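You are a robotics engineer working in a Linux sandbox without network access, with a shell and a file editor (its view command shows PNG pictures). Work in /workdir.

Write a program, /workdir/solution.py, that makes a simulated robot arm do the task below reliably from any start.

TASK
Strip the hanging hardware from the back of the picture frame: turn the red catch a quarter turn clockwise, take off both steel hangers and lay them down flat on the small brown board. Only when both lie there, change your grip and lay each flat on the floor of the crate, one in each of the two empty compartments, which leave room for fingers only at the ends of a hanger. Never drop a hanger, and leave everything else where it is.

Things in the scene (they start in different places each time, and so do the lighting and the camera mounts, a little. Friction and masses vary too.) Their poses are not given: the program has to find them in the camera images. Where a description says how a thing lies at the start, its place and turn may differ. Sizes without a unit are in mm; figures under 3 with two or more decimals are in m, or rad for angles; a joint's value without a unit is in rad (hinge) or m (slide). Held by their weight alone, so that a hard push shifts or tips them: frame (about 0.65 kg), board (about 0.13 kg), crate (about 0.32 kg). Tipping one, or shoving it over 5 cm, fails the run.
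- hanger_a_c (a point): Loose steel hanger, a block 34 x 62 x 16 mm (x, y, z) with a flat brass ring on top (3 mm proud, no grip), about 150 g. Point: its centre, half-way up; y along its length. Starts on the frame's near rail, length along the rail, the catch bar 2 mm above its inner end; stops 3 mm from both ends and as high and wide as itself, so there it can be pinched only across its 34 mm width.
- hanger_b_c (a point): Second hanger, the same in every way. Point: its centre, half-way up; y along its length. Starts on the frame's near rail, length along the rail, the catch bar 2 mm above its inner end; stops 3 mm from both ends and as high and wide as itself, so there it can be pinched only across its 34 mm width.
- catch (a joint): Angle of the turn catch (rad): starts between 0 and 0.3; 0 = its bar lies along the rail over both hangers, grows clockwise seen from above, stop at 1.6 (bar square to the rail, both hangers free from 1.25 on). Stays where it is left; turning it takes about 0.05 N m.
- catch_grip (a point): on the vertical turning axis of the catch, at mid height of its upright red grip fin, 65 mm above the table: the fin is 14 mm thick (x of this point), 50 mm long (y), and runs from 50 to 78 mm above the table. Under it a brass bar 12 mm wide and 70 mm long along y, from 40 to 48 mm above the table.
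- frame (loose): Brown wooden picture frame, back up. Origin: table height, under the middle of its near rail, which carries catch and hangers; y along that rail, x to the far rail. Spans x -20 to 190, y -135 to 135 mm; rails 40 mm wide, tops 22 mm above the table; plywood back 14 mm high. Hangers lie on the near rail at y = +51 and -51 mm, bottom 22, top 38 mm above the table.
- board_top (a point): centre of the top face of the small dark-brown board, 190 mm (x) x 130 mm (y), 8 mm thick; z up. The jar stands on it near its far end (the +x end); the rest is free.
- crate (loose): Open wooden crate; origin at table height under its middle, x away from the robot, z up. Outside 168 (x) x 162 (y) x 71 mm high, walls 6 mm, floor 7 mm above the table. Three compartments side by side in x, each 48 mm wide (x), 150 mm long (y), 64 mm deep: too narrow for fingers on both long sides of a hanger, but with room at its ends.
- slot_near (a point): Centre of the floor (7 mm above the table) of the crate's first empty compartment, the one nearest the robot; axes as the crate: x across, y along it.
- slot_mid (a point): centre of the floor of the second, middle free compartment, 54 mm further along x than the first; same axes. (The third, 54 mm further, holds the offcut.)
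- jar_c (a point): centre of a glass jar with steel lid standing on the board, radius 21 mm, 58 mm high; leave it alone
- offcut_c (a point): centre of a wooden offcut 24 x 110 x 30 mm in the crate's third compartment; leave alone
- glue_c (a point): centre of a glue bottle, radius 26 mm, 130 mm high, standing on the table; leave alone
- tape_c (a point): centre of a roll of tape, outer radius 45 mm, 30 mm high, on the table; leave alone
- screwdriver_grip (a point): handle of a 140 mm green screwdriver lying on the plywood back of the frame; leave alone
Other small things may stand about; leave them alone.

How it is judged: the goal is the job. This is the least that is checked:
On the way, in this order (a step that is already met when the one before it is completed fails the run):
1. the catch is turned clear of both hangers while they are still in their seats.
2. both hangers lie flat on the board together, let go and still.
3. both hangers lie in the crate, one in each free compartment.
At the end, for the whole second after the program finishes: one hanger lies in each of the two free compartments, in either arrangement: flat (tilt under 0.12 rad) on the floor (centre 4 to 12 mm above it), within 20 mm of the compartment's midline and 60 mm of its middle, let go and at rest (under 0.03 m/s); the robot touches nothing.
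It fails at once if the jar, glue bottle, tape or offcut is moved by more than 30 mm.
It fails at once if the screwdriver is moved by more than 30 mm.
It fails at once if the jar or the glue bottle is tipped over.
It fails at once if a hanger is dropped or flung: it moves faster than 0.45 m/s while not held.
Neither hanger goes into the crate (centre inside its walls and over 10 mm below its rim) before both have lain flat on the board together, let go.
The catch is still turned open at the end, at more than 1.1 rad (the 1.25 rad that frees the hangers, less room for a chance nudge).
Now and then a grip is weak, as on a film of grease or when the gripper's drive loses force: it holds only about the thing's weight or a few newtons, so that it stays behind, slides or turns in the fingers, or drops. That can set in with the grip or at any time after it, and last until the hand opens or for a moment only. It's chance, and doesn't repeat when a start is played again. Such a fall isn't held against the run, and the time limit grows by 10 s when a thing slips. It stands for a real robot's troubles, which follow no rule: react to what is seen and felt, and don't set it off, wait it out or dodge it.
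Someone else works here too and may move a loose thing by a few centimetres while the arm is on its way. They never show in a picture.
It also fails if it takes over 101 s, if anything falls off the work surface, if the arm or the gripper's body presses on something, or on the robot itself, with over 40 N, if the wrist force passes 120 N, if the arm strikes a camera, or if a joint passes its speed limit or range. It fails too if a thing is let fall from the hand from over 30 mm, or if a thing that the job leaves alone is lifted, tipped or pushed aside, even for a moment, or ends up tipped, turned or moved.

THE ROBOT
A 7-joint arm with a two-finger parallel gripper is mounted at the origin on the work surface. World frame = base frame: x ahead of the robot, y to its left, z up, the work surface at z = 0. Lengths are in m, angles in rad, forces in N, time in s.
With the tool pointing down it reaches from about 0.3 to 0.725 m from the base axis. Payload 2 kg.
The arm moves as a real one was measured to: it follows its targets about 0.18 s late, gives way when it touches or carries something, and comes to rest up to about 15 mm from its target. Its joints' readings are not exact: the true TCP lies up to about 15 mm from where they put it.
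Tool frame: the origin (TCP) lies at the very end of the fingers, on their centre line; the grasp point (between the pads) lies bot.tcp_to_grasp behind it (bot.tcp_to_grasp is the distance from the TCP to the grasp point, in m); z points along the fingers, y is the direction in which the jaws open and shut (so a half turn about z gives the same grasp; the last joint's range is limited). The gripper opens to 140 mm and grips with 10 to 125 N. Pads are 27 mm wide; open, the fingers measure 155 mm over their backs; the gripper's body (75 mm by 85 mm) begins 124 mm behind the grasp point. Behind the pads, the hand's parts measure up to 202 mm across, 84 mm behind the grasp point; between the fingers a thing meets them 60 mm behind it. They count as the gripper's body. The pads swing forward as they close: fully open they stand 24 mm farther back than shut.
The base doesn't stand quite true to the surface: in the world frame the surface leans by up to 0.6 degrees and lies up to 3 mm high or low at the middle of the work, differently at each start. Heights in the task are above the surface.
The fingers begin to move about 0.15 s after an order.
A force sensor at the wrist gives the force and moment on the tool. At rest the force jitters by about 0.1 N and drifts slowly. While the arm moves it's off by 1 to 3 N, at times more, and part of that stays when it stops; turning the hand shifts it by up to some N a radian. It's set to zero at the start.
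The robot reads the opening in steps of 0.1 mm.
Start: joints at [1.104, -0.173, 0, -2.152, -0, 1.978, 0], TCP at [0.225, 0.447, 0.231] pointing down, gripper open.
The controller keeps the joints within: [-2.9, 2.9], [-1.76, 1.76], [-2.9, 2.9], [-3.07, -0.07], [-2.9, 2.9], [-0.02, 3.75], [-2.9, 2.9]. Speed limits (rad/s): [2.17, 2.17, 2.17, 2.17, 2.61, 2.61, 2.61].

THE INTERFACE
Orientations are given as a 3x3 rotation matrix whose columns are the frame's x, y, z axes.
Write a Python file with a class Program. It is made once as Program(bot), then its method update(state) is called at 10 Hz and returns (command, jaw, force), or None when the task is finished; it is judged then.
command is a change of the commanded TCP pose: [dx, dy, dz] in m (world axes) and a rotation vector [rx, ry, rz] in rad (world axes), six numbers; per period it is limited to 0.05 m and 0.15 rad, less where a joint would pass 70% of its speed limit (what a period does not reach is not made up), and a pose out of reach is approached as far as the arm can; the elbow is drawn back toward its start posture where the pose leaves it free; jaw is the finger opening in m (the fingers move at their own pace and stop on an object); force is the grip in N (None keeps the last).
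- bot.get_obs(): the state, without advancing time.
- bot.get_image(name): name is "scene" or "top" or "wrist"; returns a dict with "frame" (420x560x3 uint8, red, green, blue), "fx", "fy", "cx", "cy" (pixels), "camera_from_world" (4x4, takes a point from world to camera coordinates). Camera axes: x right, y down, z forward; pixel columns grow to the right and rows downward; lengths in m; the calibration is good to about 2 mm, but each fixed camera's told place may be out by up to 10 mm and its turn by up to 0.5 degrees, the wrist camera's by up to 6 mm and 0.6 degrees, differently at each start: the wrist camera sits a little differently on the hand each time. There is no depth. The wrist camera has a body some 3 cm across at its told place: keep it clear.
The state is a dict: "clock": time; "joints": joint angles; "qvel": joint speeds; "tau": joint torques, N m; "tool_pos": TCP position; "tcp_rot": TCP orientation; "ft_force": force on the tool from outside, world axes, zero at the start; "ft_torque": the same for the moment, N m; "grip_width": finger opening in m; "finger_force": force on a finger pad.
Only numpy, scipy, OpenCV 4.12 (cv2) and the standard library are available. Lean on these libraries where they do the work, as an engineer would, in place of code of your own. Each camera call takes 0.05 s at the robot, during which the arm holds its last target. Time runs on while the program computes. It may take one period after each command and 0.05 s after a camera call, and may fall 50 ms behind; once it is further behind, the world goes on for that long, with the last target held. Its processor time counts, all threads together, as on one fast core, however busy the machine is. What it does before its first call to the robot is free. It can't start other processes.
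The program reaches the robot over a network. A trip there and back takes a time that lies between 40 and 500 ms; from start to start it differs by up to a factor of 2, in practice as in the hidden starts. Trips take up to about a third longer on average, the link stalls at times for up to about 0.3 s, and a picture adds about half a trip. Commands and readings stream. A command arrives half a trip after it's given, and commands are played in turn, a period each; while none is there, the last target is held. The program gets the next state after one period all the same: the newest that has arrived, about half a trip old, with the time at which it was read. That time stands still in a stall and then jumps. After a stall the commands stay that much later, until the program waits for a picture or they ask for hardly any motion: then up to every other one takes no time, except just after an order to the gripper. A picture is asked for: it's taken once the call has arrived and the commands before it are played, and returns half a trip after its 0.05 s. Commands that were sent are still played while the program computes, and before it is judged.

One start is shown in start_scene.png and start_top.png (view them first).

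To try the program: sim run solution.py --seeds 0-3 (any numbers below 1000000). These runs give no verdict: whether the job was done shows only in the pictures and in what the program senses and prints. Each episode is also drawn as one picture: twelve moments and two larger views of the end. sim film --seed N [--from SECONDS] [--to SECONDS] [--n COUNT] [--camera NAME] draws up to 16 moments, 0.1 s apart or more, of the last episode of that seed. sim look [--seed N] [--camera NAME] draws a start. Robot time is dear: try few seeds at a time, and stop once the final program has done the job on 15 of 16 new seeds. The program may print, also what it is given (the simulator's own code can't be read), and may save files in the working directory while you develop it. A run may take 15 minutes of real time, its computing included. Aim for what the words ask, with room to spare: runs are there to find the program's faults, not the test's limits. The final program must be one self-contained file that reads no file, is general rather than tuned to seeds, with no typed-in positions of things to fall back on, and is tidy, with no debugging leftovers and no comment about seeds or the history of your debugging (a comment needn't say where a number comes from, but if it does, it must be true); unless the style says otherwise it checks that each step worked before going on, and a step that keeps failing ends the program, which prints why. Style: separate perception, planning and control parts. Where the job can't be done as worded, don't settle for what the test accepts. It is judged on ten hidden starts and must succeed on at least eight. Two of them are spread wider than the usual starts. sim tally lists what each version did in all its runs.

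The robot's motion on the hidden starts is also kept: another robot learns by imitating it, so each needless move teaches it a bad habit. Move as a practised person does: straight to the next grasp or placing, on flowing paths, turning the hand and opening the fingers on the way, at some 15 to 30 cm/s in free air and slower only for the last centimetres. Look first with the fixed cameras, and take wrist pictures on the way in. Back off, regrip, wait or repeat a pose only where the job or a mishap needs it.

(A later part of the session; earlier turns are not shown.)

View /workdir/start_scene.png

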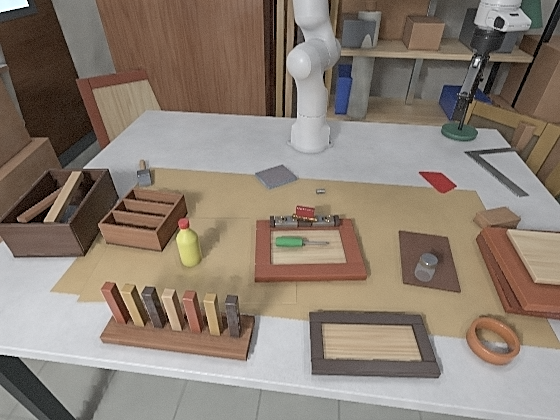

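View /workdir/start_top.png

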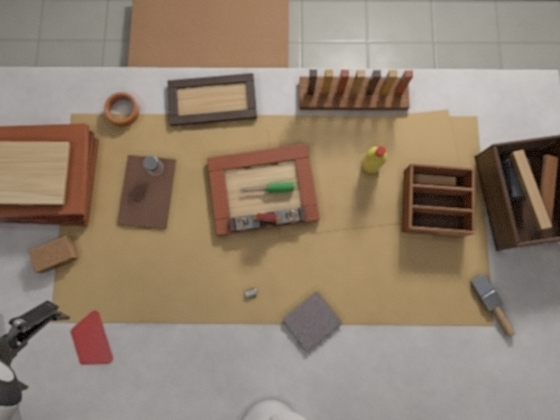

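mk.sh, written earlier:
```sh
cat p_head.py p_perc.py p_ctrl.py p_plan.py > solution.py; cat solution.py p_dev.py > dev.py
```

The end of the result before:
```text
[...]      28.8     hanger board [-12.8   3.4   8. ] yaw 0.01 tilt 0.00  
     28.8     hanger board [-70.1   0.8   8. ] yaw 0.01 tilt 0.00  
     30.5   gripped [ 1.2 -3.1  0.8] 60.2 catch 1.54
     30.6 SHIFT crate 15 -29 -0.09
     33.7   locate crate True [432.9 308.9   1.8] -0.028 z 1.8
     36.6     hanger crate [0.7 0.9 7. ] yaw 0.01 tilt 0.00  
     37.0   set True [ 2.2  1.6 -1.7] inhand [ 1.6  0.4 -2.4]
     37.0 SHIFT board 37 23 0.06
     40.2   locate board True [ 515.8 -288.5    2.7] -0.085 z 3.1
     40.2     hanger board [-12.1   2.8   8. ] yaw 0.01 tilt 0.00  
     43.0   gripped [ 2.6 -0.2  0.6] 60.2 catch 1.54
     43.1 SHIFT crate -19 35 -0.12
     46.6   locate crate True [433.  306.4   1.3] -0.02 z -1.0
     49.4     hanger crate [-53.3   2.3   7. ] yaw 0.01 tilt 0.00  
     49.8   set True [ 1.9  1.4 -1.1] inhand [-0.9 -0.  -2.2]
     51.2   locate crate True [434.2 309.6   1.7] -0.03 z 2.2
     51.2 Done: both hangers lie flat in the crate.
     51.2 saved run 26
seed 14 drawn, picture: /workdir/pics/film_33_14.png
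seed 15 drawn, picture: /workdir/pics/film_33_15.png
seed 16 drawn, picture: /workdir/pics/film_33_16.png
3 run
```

```bash
cd /workdir && sh mk.sh && wc solution.py && cat p_head.py p_perc.py
```

```bash
cd /workdir && cat p_ctrl.py
```

```bash
cd /workdir && cat p_plan.py; cat p_dev.py
```

```text
 1381  7605 64480 solution.py
"""Take both hangers off the picture frame, lay them on the board, then in the crate.

Perception  fits edge models of the known things to the camera pictures.
Control     makes the lagging, sticking arm follow smooth paths and watches the grip.
Planning    orders the job, checks each step and recovers a hanger that slips.

Lengths are in m, angles in rad. A pose is a 4x4 matrix. Poses found with the wrist camera
are in the frame of the joint readings, so the error of those readings cancels near the thing.
"""
import copy
from collections import namedtuple

import cv2
import numpy as np
from scipy.optimize import linprog
from scipy.spatial.transform import Rotation

cv2.setNumThreads(1)

# ======================================================================================
# Geometry
# ======================================================================================

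MM = 1e-3
UP = np.array([0.0, 0.0, 1.0])
HANGER_WIDTH, HANGER_LENGTH, HANGER_HEIGHT = 34 * MM, 62 * MM, 16 * MM
# A hanger's width and height as it lies
FLAT, ON_EDGE = (HANGER_WIDTH, HANGER_HEIGHT), (HANGER_HEIGHT, HANGER_WIDTH)
RAIL_TOP, SEAT_Y = 22 * MM, 51 * MM
FIN_THICKNESS, FIN_TOP = 14 * MM, 78 * MM
BOARD_TOP, JAR_TOP = 8 * MM, 66 * MM
CRATE_FLOOR, CRATE_RIM = 7 * MM, 71 * MM
NEAR_SLOT_X, MID_SLOT_X = -54 * MM, 0.0
PAD_WIDTH, PAD_THICKNESS, PAD_LENGTH = 27 * MM, 7.5 * MM, 65 * MM


def make_pose(position=(0, 0, 0), yaw=0.0):
    pose = np.eye(4)
    pose[:2, :2] = [[np.cos(yaw), -np.sin(yaw)], [np.sin(yaw), np.cos(yaw)]]
    pose[:3, 3] = position
    return pose


def transform(pose, points):
    return np.asarray(points, float) @ pose[:3, :3].T + pose[:3, 3]


def relative(pose, points):
    """World points in the coordinates of a pose."""
    return (np.asarray(points, float) - pose[:3, 3]) @ pose[:3, :3]


def yaw_of(pose):
    return np.arctan2(pose[1, 0], pose[0, 0])


def nearest_turn(angle, wanted, period=np.pi):
    """The equivalent of an angle that is closest to the wanted one."""
    return wanted + (angle - wanted + period / 2) % period - period / 2


def pad_setback(opening):
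    """How far the fingertips stand behind the TCP: they swing on links 0.1 m long."""
    return 0.1 * (0.9988 - np.sqrt(1 - (opening / 0.2 - 0.049) ** 2))


def box_corners(xs, ys, zs):
    return np.array([(x, y, z) for x in xs for y in ys for z in zs])


def patch(xs, ys, z=0.0, count=7):
    """A grid of points over a level rectangle."""
    return box_corners(np.linspace(*xs, count), np.linspace(*ys, count), [z])


def distance(a, b):
    """Distance between two points, seen from above."""
    return np.linalg.norm(np.subtract(a[:2], b[:2]))


# ======================================================================================
# Perception
# ======================================================================================

# Picture channels. The colour ratios hardly change in a shadow.
BRIGHT, RED, MAGENTA, BLUE, STEEL = range(5)

# support: the share of the visible edge points that were found
# evidence: the number of those found less the number of those missed
# weight: 1 / variance of the height
Fit = namedtuple("Fit", "pose support evidence weight", defaults=[-np.inf, 0.0])


class View:
    """One picture with its camera and a mask of what the hand leaves visible."""

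    def __init__(self, image):
        self.focal = np.array([image["fx"], image["fy"]])
        self.centre = np.array([image["cx"], image["cy"]])
        self.pose = np.linalg.inv(image["camera_from_world"])
        self.rgb = cv2.GaussianBlur(image["frame"].astype(np.float32), (0, 0), 0.7)
        r, g, b = cv2.split(self.rgb + 12)
        level = cv2.blur(g, (25, 25))
        # Ratios tell things from shadows; differences put a blurred edge in the right place.
        bright, blue = g / level, np.log(b / r)
        red = np.log(r / g)
        steel = np.clip(blue + 2 * np.minimum(red + 0.15, 0), -0.3, 0.1)   # bluish, but not green
        self.ratios = [bright, red, np.log(r * b / g ** 2), blue, steel]
        self.differences = [bright, (r - g) / level, (r + b - 2 * g) / level, blue, blue]
        self.visible = np.ones(g.shape, np.float32)
        self.hand = None    # the hand's pose, for a wrist picture

    def copy(self):
        """The same picture with a mask of its own."""
        view = copy.copy(self)
        view.visible = self.visible.copy()
        return view

    def project(self, points):
        local = relative(self.pose, points)
        return local[..., :2] / np.maximum(local[..., 2:], 0.01) * self.focal + self.centre

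    def on_plane(self, pixels, height):
        rays = np.c_[(pixels - self.centre) / self.focal, np.ones(len(pixels))] @ self.pose[:3, :3].T
        return self.pose[:3, 3] + rays * ((height - self.pose[2, 3]) / rays[:, 2:])

    def colours(self, points):
        """Rows of (log brightness, red, magenta, blue) at world points."""
        pixels = np.clip(np.round(self.project(points)), 0, np.array(self.visible.shape[::-1]) - 1)
        columns, rows = pixels.astype(int).T
        return np.column_stack([np.log(self.rgb[rows, columns, 1] + 12)]
                               + [ratio[rows, columns] for ratio in self.ratios[RED:STEEL]])

    def hide(self, points):
        hull = cv2.convexHull(np.round(self.project(points)).astype(np.int32))
        cv2.fillConvexPoly(self.visible, hull, 0)
        cv2.polylines(self.visible, [hull], True, 0, 3)

    def sample(self, channel, pixels, fine=False):
        picture = (self.differences if fine else self.ratios)[channel]
        return cv2.remap(picture, pixels.astype(np.float32), None, cv2.INTER_LINEAR,
                         borderMode=cv2.BORDER_REPLICATE)

    def sees(self, pixels):
        return cv2.remap(self.visible, pixels.astype(np.float32), None, cv2.INTER_NEAREST) > 0


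class Shape:
    """Points on the level edges of a thing, each with the change of colour across it."""

    def __init__(self, spacing):
        self.spacing = spacing
        self.points, self.normals = np.zeros((0, 3)), np.zeros((0, 3))
        self.foot, self.channel, self.contrast = np.zeros(0), np.zeros(0, int), np.zeros(0)

    def edge(self, start, end, top, foot, channel, contrast):
        """Add an edge, in mm. On its left the channel is higher by at least `contrast`.

        Where the camera sees the side face under the edge, the outline lies at height `foot`.
        """
        start, end = np.array(start, float), np.array(end, float)
        length = np.linalg.norm(end - start)
        count = max(2, round(length / self.spacing))
        xy = start + np.outer((np.arange(count) + 1) / (count + 1), end - start)
        dx, dy = (end - start) / length
        self.points = np.vstack([self.points, np.c_[xy, np.full(count, top)] * MM])
        self.normals = np.vstack([self.normals, np.tile([dy, -dx, 0], (count, 1))])
        self.foot = np.r_[self.foot, np.full(count, foot * MM)]
        self.channel = np.r_[self.channel, np.full(count, channel)]
        self.contrast = np.r_[self.contrast, np.full(count, contrast)]
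        return self

    def outline(self, corners, *style):
        for start, end in zip(corners, corners[1:]):
            self.edge(start, end, *style)
        return self

    def rectangle(self, x0, x1, y0, y1, *style):
        return self.outline([(x0, y0), (x1, y0), (x1, y1), (x0, y1), (x0, y0)], *style)

    def seen_from(self, eye):
        points = self.points.copy()
        side_shows = np.sum((eye - points) * self.normals, axis=1) > 0
        points[side_shows, 2] = self.foot[side_shows]
        return points


def frame_shape():
    shape = Shape(10).rectangle(-20, 190, -135, 135, 22, 0, MAGENTA, 0.15)
    shape.outline([(20, 95), (150, 95), (150, -95), (20, -95)], 22, 14, MAGENTA, 0.15)
    shape.spacing = 3   # the ends of the near rail and its stops count most
    for side in (1, -1):
        shape.edge((20 * side, 135 * side), (-20 * side, 135 * side), 22, 0, MAGENTA, 0.15)
        shape.edge((17 * side, 97 * side), (-17 * side, 97 * side), 38, 22, RED, -0.12)
    return shape


def crate_shape():
    shape = Shape(10).rectangle(-84, 84, -81, 81, 71, 0, RED, 0.08)
    for x in (-54, 0, 54):
        shape.rectangle(x - 24, x + 24, -75, 75, 71, 71, BRIGHT, -0.15)
    return shape


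FRAME = frame_shape()
BOARD = Shape(8).rectangle(-95, 95, -65, 65, 8, 0, MAGENTA, 0.11)
CRATE = crate_shape()
FIN = Shape(3).rectangle(-7, 7, -25, 25, 78, 50, RED, 0.3)
HANGER_TOP = {FLAT: Shape(3).rectangle(-17, 17, -31, 31, 16, 16, STEEL, 0.14),
              ON_EDGE: Shape(3).rectangle(-8, 8, -31, 31, 34, 34, STEEL, 0.14)}
JAR_LID = Shape(8).outline([(20 * np.cos(a), 20 * np.sin(a)) for a in np.arange(9) * np.pi / 4],
                           66, 66, BLUE, 0.15)


def edge_profiles(view, shape, pose, reach):
    """Contrast along the normal of each model edge point, within `reach` pixels of it."""
    points = shape.seen_from(relative(pose, view.pose[:3, 3]))
    along = np.cross(UP, shape.normals)
    pixels = view.project(transform(pose, points))
    tangent = view.project(transform(pose, points + MM * along)) - pixels
    normals = tangent[:, ::-1] * [1, -1] / np.linalg.norm(tangent, axis=1, keepdims=True)
    outward = view.project(transform(pose, points + MM * shape.normals)) - pixels
    normals *= np.sign(np.sum(normals * outward, axis=1))[:, None]
    steps = np.arange(-reach - 1, reach + 2)
    lines = pixels[:, None] + steps[:, None] * normals[:, None]
    values = np.zeros(lines.shape[:2])
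    for channel in np.unique(shape.channel):
        rows = shape.channel == channel
        values[rows] = view.sample(channel, lines[rows], fine=reach <= 3)
    strength = 1.5 * (values[:, :-2] - values[:, 2:]) / shape.contrast[:, None]
    visible = view.sees(lines)
    strength *= visible[:, :-2] & visible[:, 2:]
    seen = visible[:, reach - 1:reach + 4].all(axis=1)
    return points[seen], pixels[seen], normals[seen], strength[seen]


def edge_offsets(strength, reach):
    """Subpixel place and strength of the best edge in each profile; near ones are preferred."""
    steps = np.arange(-reach, reach + 1)
    inner = strength[:, 1:-1]
    peaks = (inner >= strength[:, :-2]) & (inner >= strength[:, 2:])
    merit = np.sqrt(np.maximum(inner, 0)) * peaks * np.exp(-0.5 * (steps[1:-1] / reach) ** 2)
    best = merit.argmax(axis=1) + 1
    rows = np.arange(len(best))
    left, middle, right = (strength[rows, best + k] for k in (-1, 0, 1))
    shift = 0.5 * (left - right) / np.minimum(left - 2 * middle + right, -1e-6)
    found = merit.max(axis=1) > 0
    return steps[best] + np.clip(shift, -1, 1), np.clip(middle, 0, 1) * found


def refine(view, shape, start, spread, reaches=(7, 5, 3, 3)):
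    """Fit a pose to the edges. `spread` is its prior: shift and turn along the shape's axes."""
    def posed(change):
        step = np.eye(4)
        step[:3, :3] = Rotation.from_rotvec(change[3:]).as_matrix()
        step[:3, 3] = change[:3]
        return start @ step

    spread = np.maximum(spread, 1e-7)
    change, support = np.zeros(6), 0.0
    for reach in reaches:
        pose = posed(change)
        points, pixels, normals, strength = edge_profiles(view, shape, pose, reach)
        if len(points) < 0.2 * len(shape.points):
            return Fit(start, 0.0)
        offsets, quality = edge_offsets(strength, reach)
        motions = [np.broadcast_to(axis, points.shape) for axis in np.eye(3)]
        motions += [np.cross(axis, points) for axis in np.eye(3)]
        moved = view.project(transform(pose, points + 1e-5 * np.array(motions)))
        jacobian = np.sum((moved - pixels) * normals, axis=2).T / 1e-5 * spread
        step = np.zeros(6)
        for scale in (reach, reach / 2, reach / 4, reach / 4):
            weights = quality / (1 + ((offsets - jacobian @ step) / scale) ** 2) ** 2
            weighted = jacobian.T * weights
            covariance = np.linalg.inv(weighted @ jacobian + np.eye(6))
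            step = covariance @ (weighted @ offsets - change / spread)
        change += step * spread
        support = np.mean(quality * (np.abs(offsets - jacobian @ step) < 1.5))
    return Fit(posed(change), support, (2 * support - 1) * len(points),
               1 / (covariance[2, 2] * spread[2] ** 2))


def search(view, shape, centre, span, yaws, cell, count=1):
    """Best level poses of a shape within `span` of a point, by matching its top edges."""
    margin = int(np.linalg.norm(shape.points[:, :2], axis=1).max() / cell) + 2
    nx, ny = (np.broadcast_to(span, 2) / cell).astype(int)
    gx, gy = np.meshgrid(np.arange(-nx - margin, nx + margin + 1),
                         np.arange(-ny - margin, ny + margin + 1), indexing="ij")
    top = np.median(shape.points[:, 2])
    pixels = view.project(centre + np.dstack([gx * cell, gy * cell, np.full(gx.shape, top)]))
    seen = view.sees(pixels)
    slopes = {}
    for channel in np.unique(shape.channel):
        plan = view.sample(channel, pixels)
        slopes[channel] = (cv2.Sobel(plan, -1, 0, 1, scale=0.25),
                           cv2.Sobel(plan, -1, 1, 0, scale=0.25))

    responses = {}

    def response(channel, contrast, sector):
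        if (channel, contrast, sector) not in responses:
            c, s = float(np.cos(sector * np.pi / 12)), float(np.sin(sector * np.pi / 12))
            sx, sy = slopes[channel]
            across = -(c * sx + s * sy) / float(contrast)
            match = np.clip(across - np.abs((c * sy - s * sx) / float(contrast)), 0, 1)
            match = cv2.blur(cv2.dilate(match, np.ones((3, 3))), (3, 3))
            responses[channel, contrast, sector] = np.where(seen, match, np.float32(0.3))
        return responses[channel, contrast, sector]

    used = np.flatnonzero(shape.points[:, 2] == top)
    used = used[::max(1, len(used) // 50)]
    best = np.zeros((2 * nx + 1, 2 * ny + 1), np.float32)
    best_yaw = np.zeros(best.shape)
    for yaw in yaws:
        turn = make_pose(yaw=yaw)
        cells = np.round(transform(turn, shape.points)[:, :2] / cell).astype(int) + margin
        normals = transform(turn, shape.normals)
        sectors = np.round(np.arctan2(normals[:, 1], normals[:, 0]) * 12 / np.pi).astype(int) % 24
        score = np.zeros_like(best)
        for k in used:
            i, j = cells[k]
            match = response(shape.channel[k], shape.contrast[k], sectors[k])
            score += match[i:i + 2 * nx + 1, j:j + 2 * ny + 1]
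        best_yaw[score > best] = yaw
        best = np.maximum(best, score)

    poses, apart = [], int(0.02 / cell)
    for _ in range(count):
        i, j = np.unravel_index(best.argmax(), best.shape)
        poses.append(make_pose(centre + [(i - nx) * cell, (j - ny) * cell, 0], best_yaw[i, j]))
        best[max(0, i - apart):i + apart + 1, max(0, j - apart):j + apart + 1] = 0
    return poses


def best_fit(view, shape, starts, spread):
    return max((refine(view, shape, start, spread) for start in starts), key=lambda f: f.evidence)
< truncated lines 338-362 >
...array([half, half + 0.042]),
                              (tip + 0.06, tip + 0.08))
        root = box_corners((-0.018, 0.018), side * np.array([0.005, 0.065]), [0.16])
        parts.append(np.vstack([knuckle, root]))
    if holding:
        length = HANGER_WIDTH + HANGER_LENGTH - opening
        parts.append(box_corners((-length / 2 - 0.003, length / 2 + 0.003), (-half, half),
                                 (tip - 0.006, tip + 0.017)))
    return parts


def hand_pose(state):
    """The TCP pose with z up the fingers."""
    pose = make_pose(state["tool_pos"])
    pose[:3, :3] = state["tcp_rot"] * [1, -1, -1]
    return pose


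def fit_hanger(view, start, stance=FLAT, spread=ON_SURFACE):
    """Fit a hanger's top face; the support also asks for steel inside it and none around it."""
    def steel_share(points):
        pixels = view.project(transform(fit.pose, points))[None]
        seen = view.sees(pixels)
        return np.mean(view.sample(STEEL, pixels)[seen] > -0.14) if seen.mean() > 0.6 else 0.0

    shape, (width, height) = HANGER_TOP[stance], stance
    fit = refine(view, shape, start, spread)
    inside = steel_share(patch((0.002 - width / 2, width / 2 - 0.002), (-0.029, 0.029), height, 12))
    around = steel_share(shape.points + 0.005 * shape.normals)
    return Fit(fit.pose, fit.support * min(1.0, inside / 0.7) * min(1.0, (1 - around) / 0.85))


def largest_blob(mask):
    """Pixels (column, row) of the largest connected part of a mask."""
    count, labels, stats, _ = cv2.connectedComponentsWithStats(mask.astype(np.uint8))
    if count < 2:
        return np.zeros((0, 2))
    return np.argwhere(labels == 1 + stats[1:, cv2.CC_STAT_AREA].argmax())[:, ::-1]


class Terrain:
    """The height of the known things, as level boxes."""

    def __init__(self, floor):
        self.floor, self.boxes = floor, []

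    def add(self, pose, boxes):
        """Boxes are (x0, x1, y0, y1, top) in mm, in the coordinates of the pose."""
        level = make_pose(pose[:3, 3], yaw_of(pose))
        self.boxes += [(level, np.array(box) * MM) for box in boxes]

    def heights(self, points):
        heights = np.full(len(points), self.floor)
        for pose, (x0, x1, y0, y1, top) in self.boxes:
            x, y, _ = relative(pose, points).T
            inside = (x >= x0) & (x <= x1) & (y >= y0) & (y <= y1)
            heights[inside] = np.maximum(heights[inside], pose[2, 3] + top)
        return heights

    def rest(self, pose, width, inset):
        """How a hanger would rest here: on the lowest plane that clears what is under it.

        What lies within `inset` of its outline is taken to be beside it.
        """
        level = make_pose(pose[:3, 3], yaw_of(pose))
        x, y = max(width / 2 - inset, MM), HANGER_LENGTH / 2 - inset
        under = patch((-x, x), (-y, y), count=11)
        plane = linprog([0, 0, 1], -np.c_[under[:, :2], np.ones(len(under))],
                        -self.heights(transform(level, under)),
                        bounds=[(-1, 1), (-1, 1), (None, None)]).x
        level[2, 3] = plane[2]
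        tilt = Rotation.from_rotvec([np.arctan(plane[1]), -np.arctan(plane[0]), 0])
        level[:3, :3] = level[:3, :3] @ tilt.as_matrix()
        return level


class Perception:
    """Keeps the poses of frame, board and crate, and finds the small parts on them."""

    SHAPES = {"frame": FRAME, "crate": CRATE, "board": BOARD}
    BOXES = {   # the first of each is the whole footprint
        "frame": [(-20, 190, -135, 135, 14), (-20, 20, -135, 135, 22), (150, 190, -135, 135, 22),
                  (-20, 190, 95, 135, 22), (-20, 190, -135, -95, 22), (-17, 17, -17, 17, 38),
                  (-17, 17, 85, 97, 38), (-17, 17, -97, -85, 38)],
        "crate": [(-84, 84, -81, 81, 7), (-84, 84, 75, 81, 71), (-84, 84, -81, -75, 71),
                  (42, 66, -55, 55, 37)] + [(x - 3, x + 3, -81, 81, 71) for x in (-81, -27, 27, 81)],
        "board": [(-95, 95, -65, 65, 8)]}

    def __init__(self, bot):
        self.bot = bot
        self.poses = {}
        self.seen_heights = {name: [] for name in self.SHAPES}
        self.catch = 0.15
        self.riders = []    # things to leave alone: (what it lies on, pose on that, boxes)
        self.glue = None
        self.told_mount = self.mount = None

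    # ---- The fixed camera

    def survey(self):
        """Find the things in the top camera's picture; return the names of those missing."""
        view = View(self.bot.get_image("top"))
        paper = np.median(view.colours(patch((0.3, 0.7), (-0.45, 0.45), count=25)), axis=0)
        for name, shape in self.SHAPES.items():
            starts = search(view, shape, np.array([0.52, 0, 0]), (0.26, 0.58),
                            np.arange(-0.7, 0.71, 0.07), 0.004, count=10)
            fits = [refine(view, shape, start, ON_SURFACE) for start in starts]
            scores = [fit.support * self.colour_match(view, name, fit.pose, paper) ** 2
                      for fit in fits]
            if max(scores) > 0.25:
                self.poses[name] = fits[np.argmax(scores)].pose
        missing = [name for name in self.SHAPES if name not in self.poses]
        if not missing:
            self.survey_bystanders(view, paper)
        return missing

    @staticmethod
    def colour_match(view, name, pose, paper):
        """The share of a thing's face that has its colour, taken against the table's paper."""
        def against_paper(xs, ys, z):
            return (view.colours(transform(pose, patch(xs, ys, z, 15))) - paper).T

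        if name == "board":
            bright, red, magenta, blue = against_paper((-0.085, 0.04), (-0.055, 0.055), BOARD_TOP)
            return np.mean((bright < -0.15) & (red < 0.18) & (magenta > 0.11) & (blue > -0.08))
        if name == "crate":
            bright, _, magenta, _ = against_paper((-0.075, 0.075), (-0.07, 0.07), CRATE_RIM)
            return np.mean((bright < -0.2) & (magenta > 0.04))
        return 1.0

    def survey_bystanders(self, view, paper):
        """Note where the jar, the screwdriver and the glue bottle are, to keep clear of them."""
        board, frame = self.poses["board"], self.poses["frame"]
        jar = search(view, JAR_LID, transform(board, (0.065, 0, 0)), (0.03, 0.05), [0.0], 0.002)[0]
        self.riders.append(("board", np.linalg.inv(board) @ jar, [(-26, 26, -26, 26, 66)]))

        view.hide(transform(frame, box_corners((0.02, 0.17), (-0.115, 0.115), [RAIL_TOP])))
        on_frame = view.visible == 0
        green = largest_blob(on_frame & (view.ratios[RED] - paper[RED] < -0.3))
        if len(green) > 30:
            handle = relative(frame, view.on_plane(green, 0.03))[:, :2]
            middle = handle.mean(axis=0)
            axis = np.linalg.svd(handle - middle, full_matrices=False)[2][0]
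            axis *= -np.sign(axis[1] * middle[1])   # the shaft points to the frame's middle
            self.riders.append(("frame", make_pose((*middle, 0), np.arctan2(axis[1], axis[0])),
                                [(-35, 35, -12, 12, 38), (35, 105, -3, 3, 26)]))

        yellow = largest_blob(~on_frame & (view.ratios[MAGENTA] - paper[MAGENTA] < -0.2))
        if len(yellow) > 30:
            centre = view.on_plane(yellow, 0.06).mean(axis=0)
            self.glue = centre * [1, 1, 0]

    # ---- The wrist camera

    def calibrate(self, state):
        """Find how the wrist camera sits from where it sees the open fingertips.

        The arm must be at rest at the first call.
        """
        view = View(self.bot.get_image("wrist"))
        if self.told_mount is None:
            self.told_mount = np.linalg.inv(hand_pose(state)) @ view.pose
        view.pose = self.told_mount
        shape = finger_shape(state["grip_width"])
        starts = [search(view, shape, depth * UP, 0.012, [0.0], 0.001)[0]
                  for depth in np.arange(-6, 7, 2) * MM]
        fit = best_fit(view, shape, starts, np.array([0.01, 0.01, 0.01, 0, 0, 0.01]))
        self.mount = np.linalg.inv(fit.pose) @ self.told_mount
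        return fit.support > 0.65

    def wrist_view(self, opening, holding):
        view = View(self.bot.get_image("wrist"))
        view.hand = view.pose @ np.linalg.inv(self.told_mount)
        view.pose = view.hand @ self.mount
        for part in hand_outline(opening, holding):
            view.hide(transform(view.hand, part))
        return view

    def locate(self, view, name):
        """Update a thing's pose from a wrist view; return whether it was seen.

        The thing is level, so the tilt it seems to have is an error in the hand's reading;
        the view is turned about the TCP to take that out.
        """
        shape, last = self.SHAPES[name], self.poses[name]
        starts = search(view, shape, last[:3, 3], 0.075,
                        yaw_of(last) + np.arange(-0.4, 0.41, 0.05), 0.003, count=4)
        fit = best_fit(view, shape, starts + [last], NEAR_SURFACE)
        # Walls and dividers look alike: try again a wall, or a compartment, further on.
        shifts = [(0, 0), (7, 0), (-7, 0), (0, 7), (0, -7)] + [(54, 0), (-54, 0)] * (name == "crate")
        level = make_pose(fit.pose[:3, 3], yaw_of(fit.pose))
        fit = best_fit(view, shape, [level @ make_pose((x * MM, y * MM, 0)) for x, y in shifts],
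                       NEAR_SURFACE)
        if fit.support < 0.55 or abs(fit.pose[2, 3] - last[2, 3]) > 0.025:
            return False

        level = np.eye(4)
        level[:3, :3] = Rotation.from_rotvec(np.cross(fit.pose[:3, 2], UP)).as_matrix()
        level[:3, 3] = view.hand[:3, 3] - level[:3, :3] @ view.hand[:3, 3]
        view.pose, view.hand = level @ view.pose, level @ view.hand
        place = transform(level, fit.pose[:3, 3])
        if not any(self.seen_heights.values()):   # the cameras differ by about as much elsewhere
            offset = make_pose(np.clip(place - last[:3, 3], -0.02, 0.02))
            self.poses = {key: offset @ pose for key, pose in self.poses.items()}
        self.seen_heights[name].append((place[2], fit.weight))
        heights, weights = zip(*self.seen_heights[name])
        place[2] = np.average(heights, weights=weights)
        self.poses[name] = refine(view, shape, make_pose(place, yaw_of(fit.pose)), ON_SURFACE,
                                  reaches=(5, 3)).pose
        return True

    def read_catch(self, view):
        """Update the catch's angle, clockwise from the rail; return whether its fin was seen."""
        frame = self.poses["frame"]
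        starts = [frame @ make_pose(yaw=-angle) for angle in np.arange(0, 1.61, 0.2)]
        fit = best_fit(view, FIN, starts, np.array([0.002, 0.002, 0, 0, 0, 0.3]))
        if fit.support > 0.4:
            self.catch = nearest_turn(yaw_of(frame) - yaw_of(fit.pose), 0.8)
        return fit.support > 0.4

    def flat_hangers(self, view, point, span):
        """Hangers that lie flat at the height of a point and near it, the nearest first."""
        starts = search(view, HANGER_TOP[FLAT], point, span, np.arange(0, np.pi, 0.1), 0.002, count=5)
        fits = [fit_hanger(view, start) for start in starts]
        terrain, found = self.terrain(point), []
        for fit in sorted(fits, key=lambda fit: -fit.support):
            if fit.support < 0.62 or any(distance(fit.pose[:3, 3], p[:3, 3]) < 0.03 for p in found):
                continue
            rest = terrain.rest(fit.pose, HANGER_WIDTH, 0.008)
            if abs(rest[2, 3] - point[2]) < 0.003:
                found.append(fit.pose)
        return sorted(found, key=lambda pose: distance(pose[:3, 3], point))

    @staticmethod
    def fallen_hanger(view, point, span, terrain, other):
        """Pose and stance of a hanger resting on anything near a point, `other` apart; or None."""
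        best, best_support = None, 0.6
        loose = np.array([0.02, 0.02, 0.02, 0.2, 0.2, 0.2])
        for stance, height in ((FLAT, 0.005), (FLAT, 0.03), (FLAT, CRATE_RIM), (ON_EDGE, 0.008)):
            centre = np.r_[point[:2], terrain.floor + height]
            for start in search(view, HANGER_TOP[stance], centre, span, np.arange(0, np.pi, 0.1),
                                0.003, count=5):
                rough = fit_hanger(view, start, stance, loose)
                if rough.support < 0.45 or distance(rough.pose[:3, 3], other) < 0.025:
                    continue
                for inset, doubt in ((0.002, 0), (0.008, 0.05)):
                    eye, place = view.pose[:3, 3], rough.pose[:3, 3]
                    for _ in range(2):   # along the line of sight, to where it would rest
                        rest = terrain.rest(make_pose(place, yaw_of(rough.pose)), stance[0], inset)
                        place = eye + (place - eye) * (rest[2, 3] - eye[2]) / (place[2] - eye[2])
                    rest[:3, 3] = place
                    fit = fit_hanger(view, rest, stance)
                    if fit.support - doubt > best_support:
                        best, best_support = (fit.pose, stance), fit.support - doubt
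        return best

    def slot_is_filled(self, view, slot_x):
        """Whether steel of a hanger's size shows near the floor of a compartment."""
        grid = patch((slot_x - 0.022, slot_x + 0.022), (-0.07, 0.07), CRATE_FLOOR + HANGER_HEIGHT, 40)
        pixels = view.project(transform(self.poses["crate"], grid))[None]
        steel = ((view.sample(STEEL, pixels) > -0.16) & view.sees(pixels)).reshape(40, 40)
        length = np.mean(steel.mean(axis=0) > 0.25) * 0.14
        return steel.mean() * 0.044 * 0.14 > 0.4 * HANGER_WIDTH * HANGER_LENGTH and length > 0.045

    @staticmethod
    def held_hanger(view, expected):
        """Refine the pose, in the hand, of the hanger that is held."""
        view = view.copy()
        view.visible[:] = 1
        fit = refine(view, HANGER_TOP[FLAT], view.hand @ expected,
                     np.array([0.005, 0.005, 0, 0, 0, 0.05]), reaches=(12, 7, 3, 3))
        return np.linalg.inv(view.hand) @ fit.pose if fit.support > 0.45 else expected

    # ---- The scene as known

    def nearest_thing(self, point):
        """The name of the big thing nearest to a point, and the distance to its footprint."""
        def gap(name):
            x0, x1, y0, y1, _ = np.array(self.BOXES[name][0]) * MM
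            local = relative(self.poses[name], point)
            return distance(local, np.clip(local[:2], (x0, y0), (x1, y1)))

        name = min(self.SHAPES, key=gap)
        return name, gap(name)

    def terrain(self, near):
        terrain = Terrain(self.poses[self.nearest_thing(near)[0]][2, 3])
        for name, boxes in self.BOXES.items():
            terrain.add(self.poses[name], boxes)
        terrain.add(self.poses["frame"] @ make_pose(yaw=-self.catch),
                    [(-6, 6, -35, 35, 48), (-7, 7, -25, 25, 78)])
        for name, pose, boxes in self.riders:
            terrain.add(self.poses[name] @ pose, boxes)
        if self.glue is not None:
            terrain.add(make_pose(self.glue), [(-35, 35, -35, 35, 130)])
        return terrain
```

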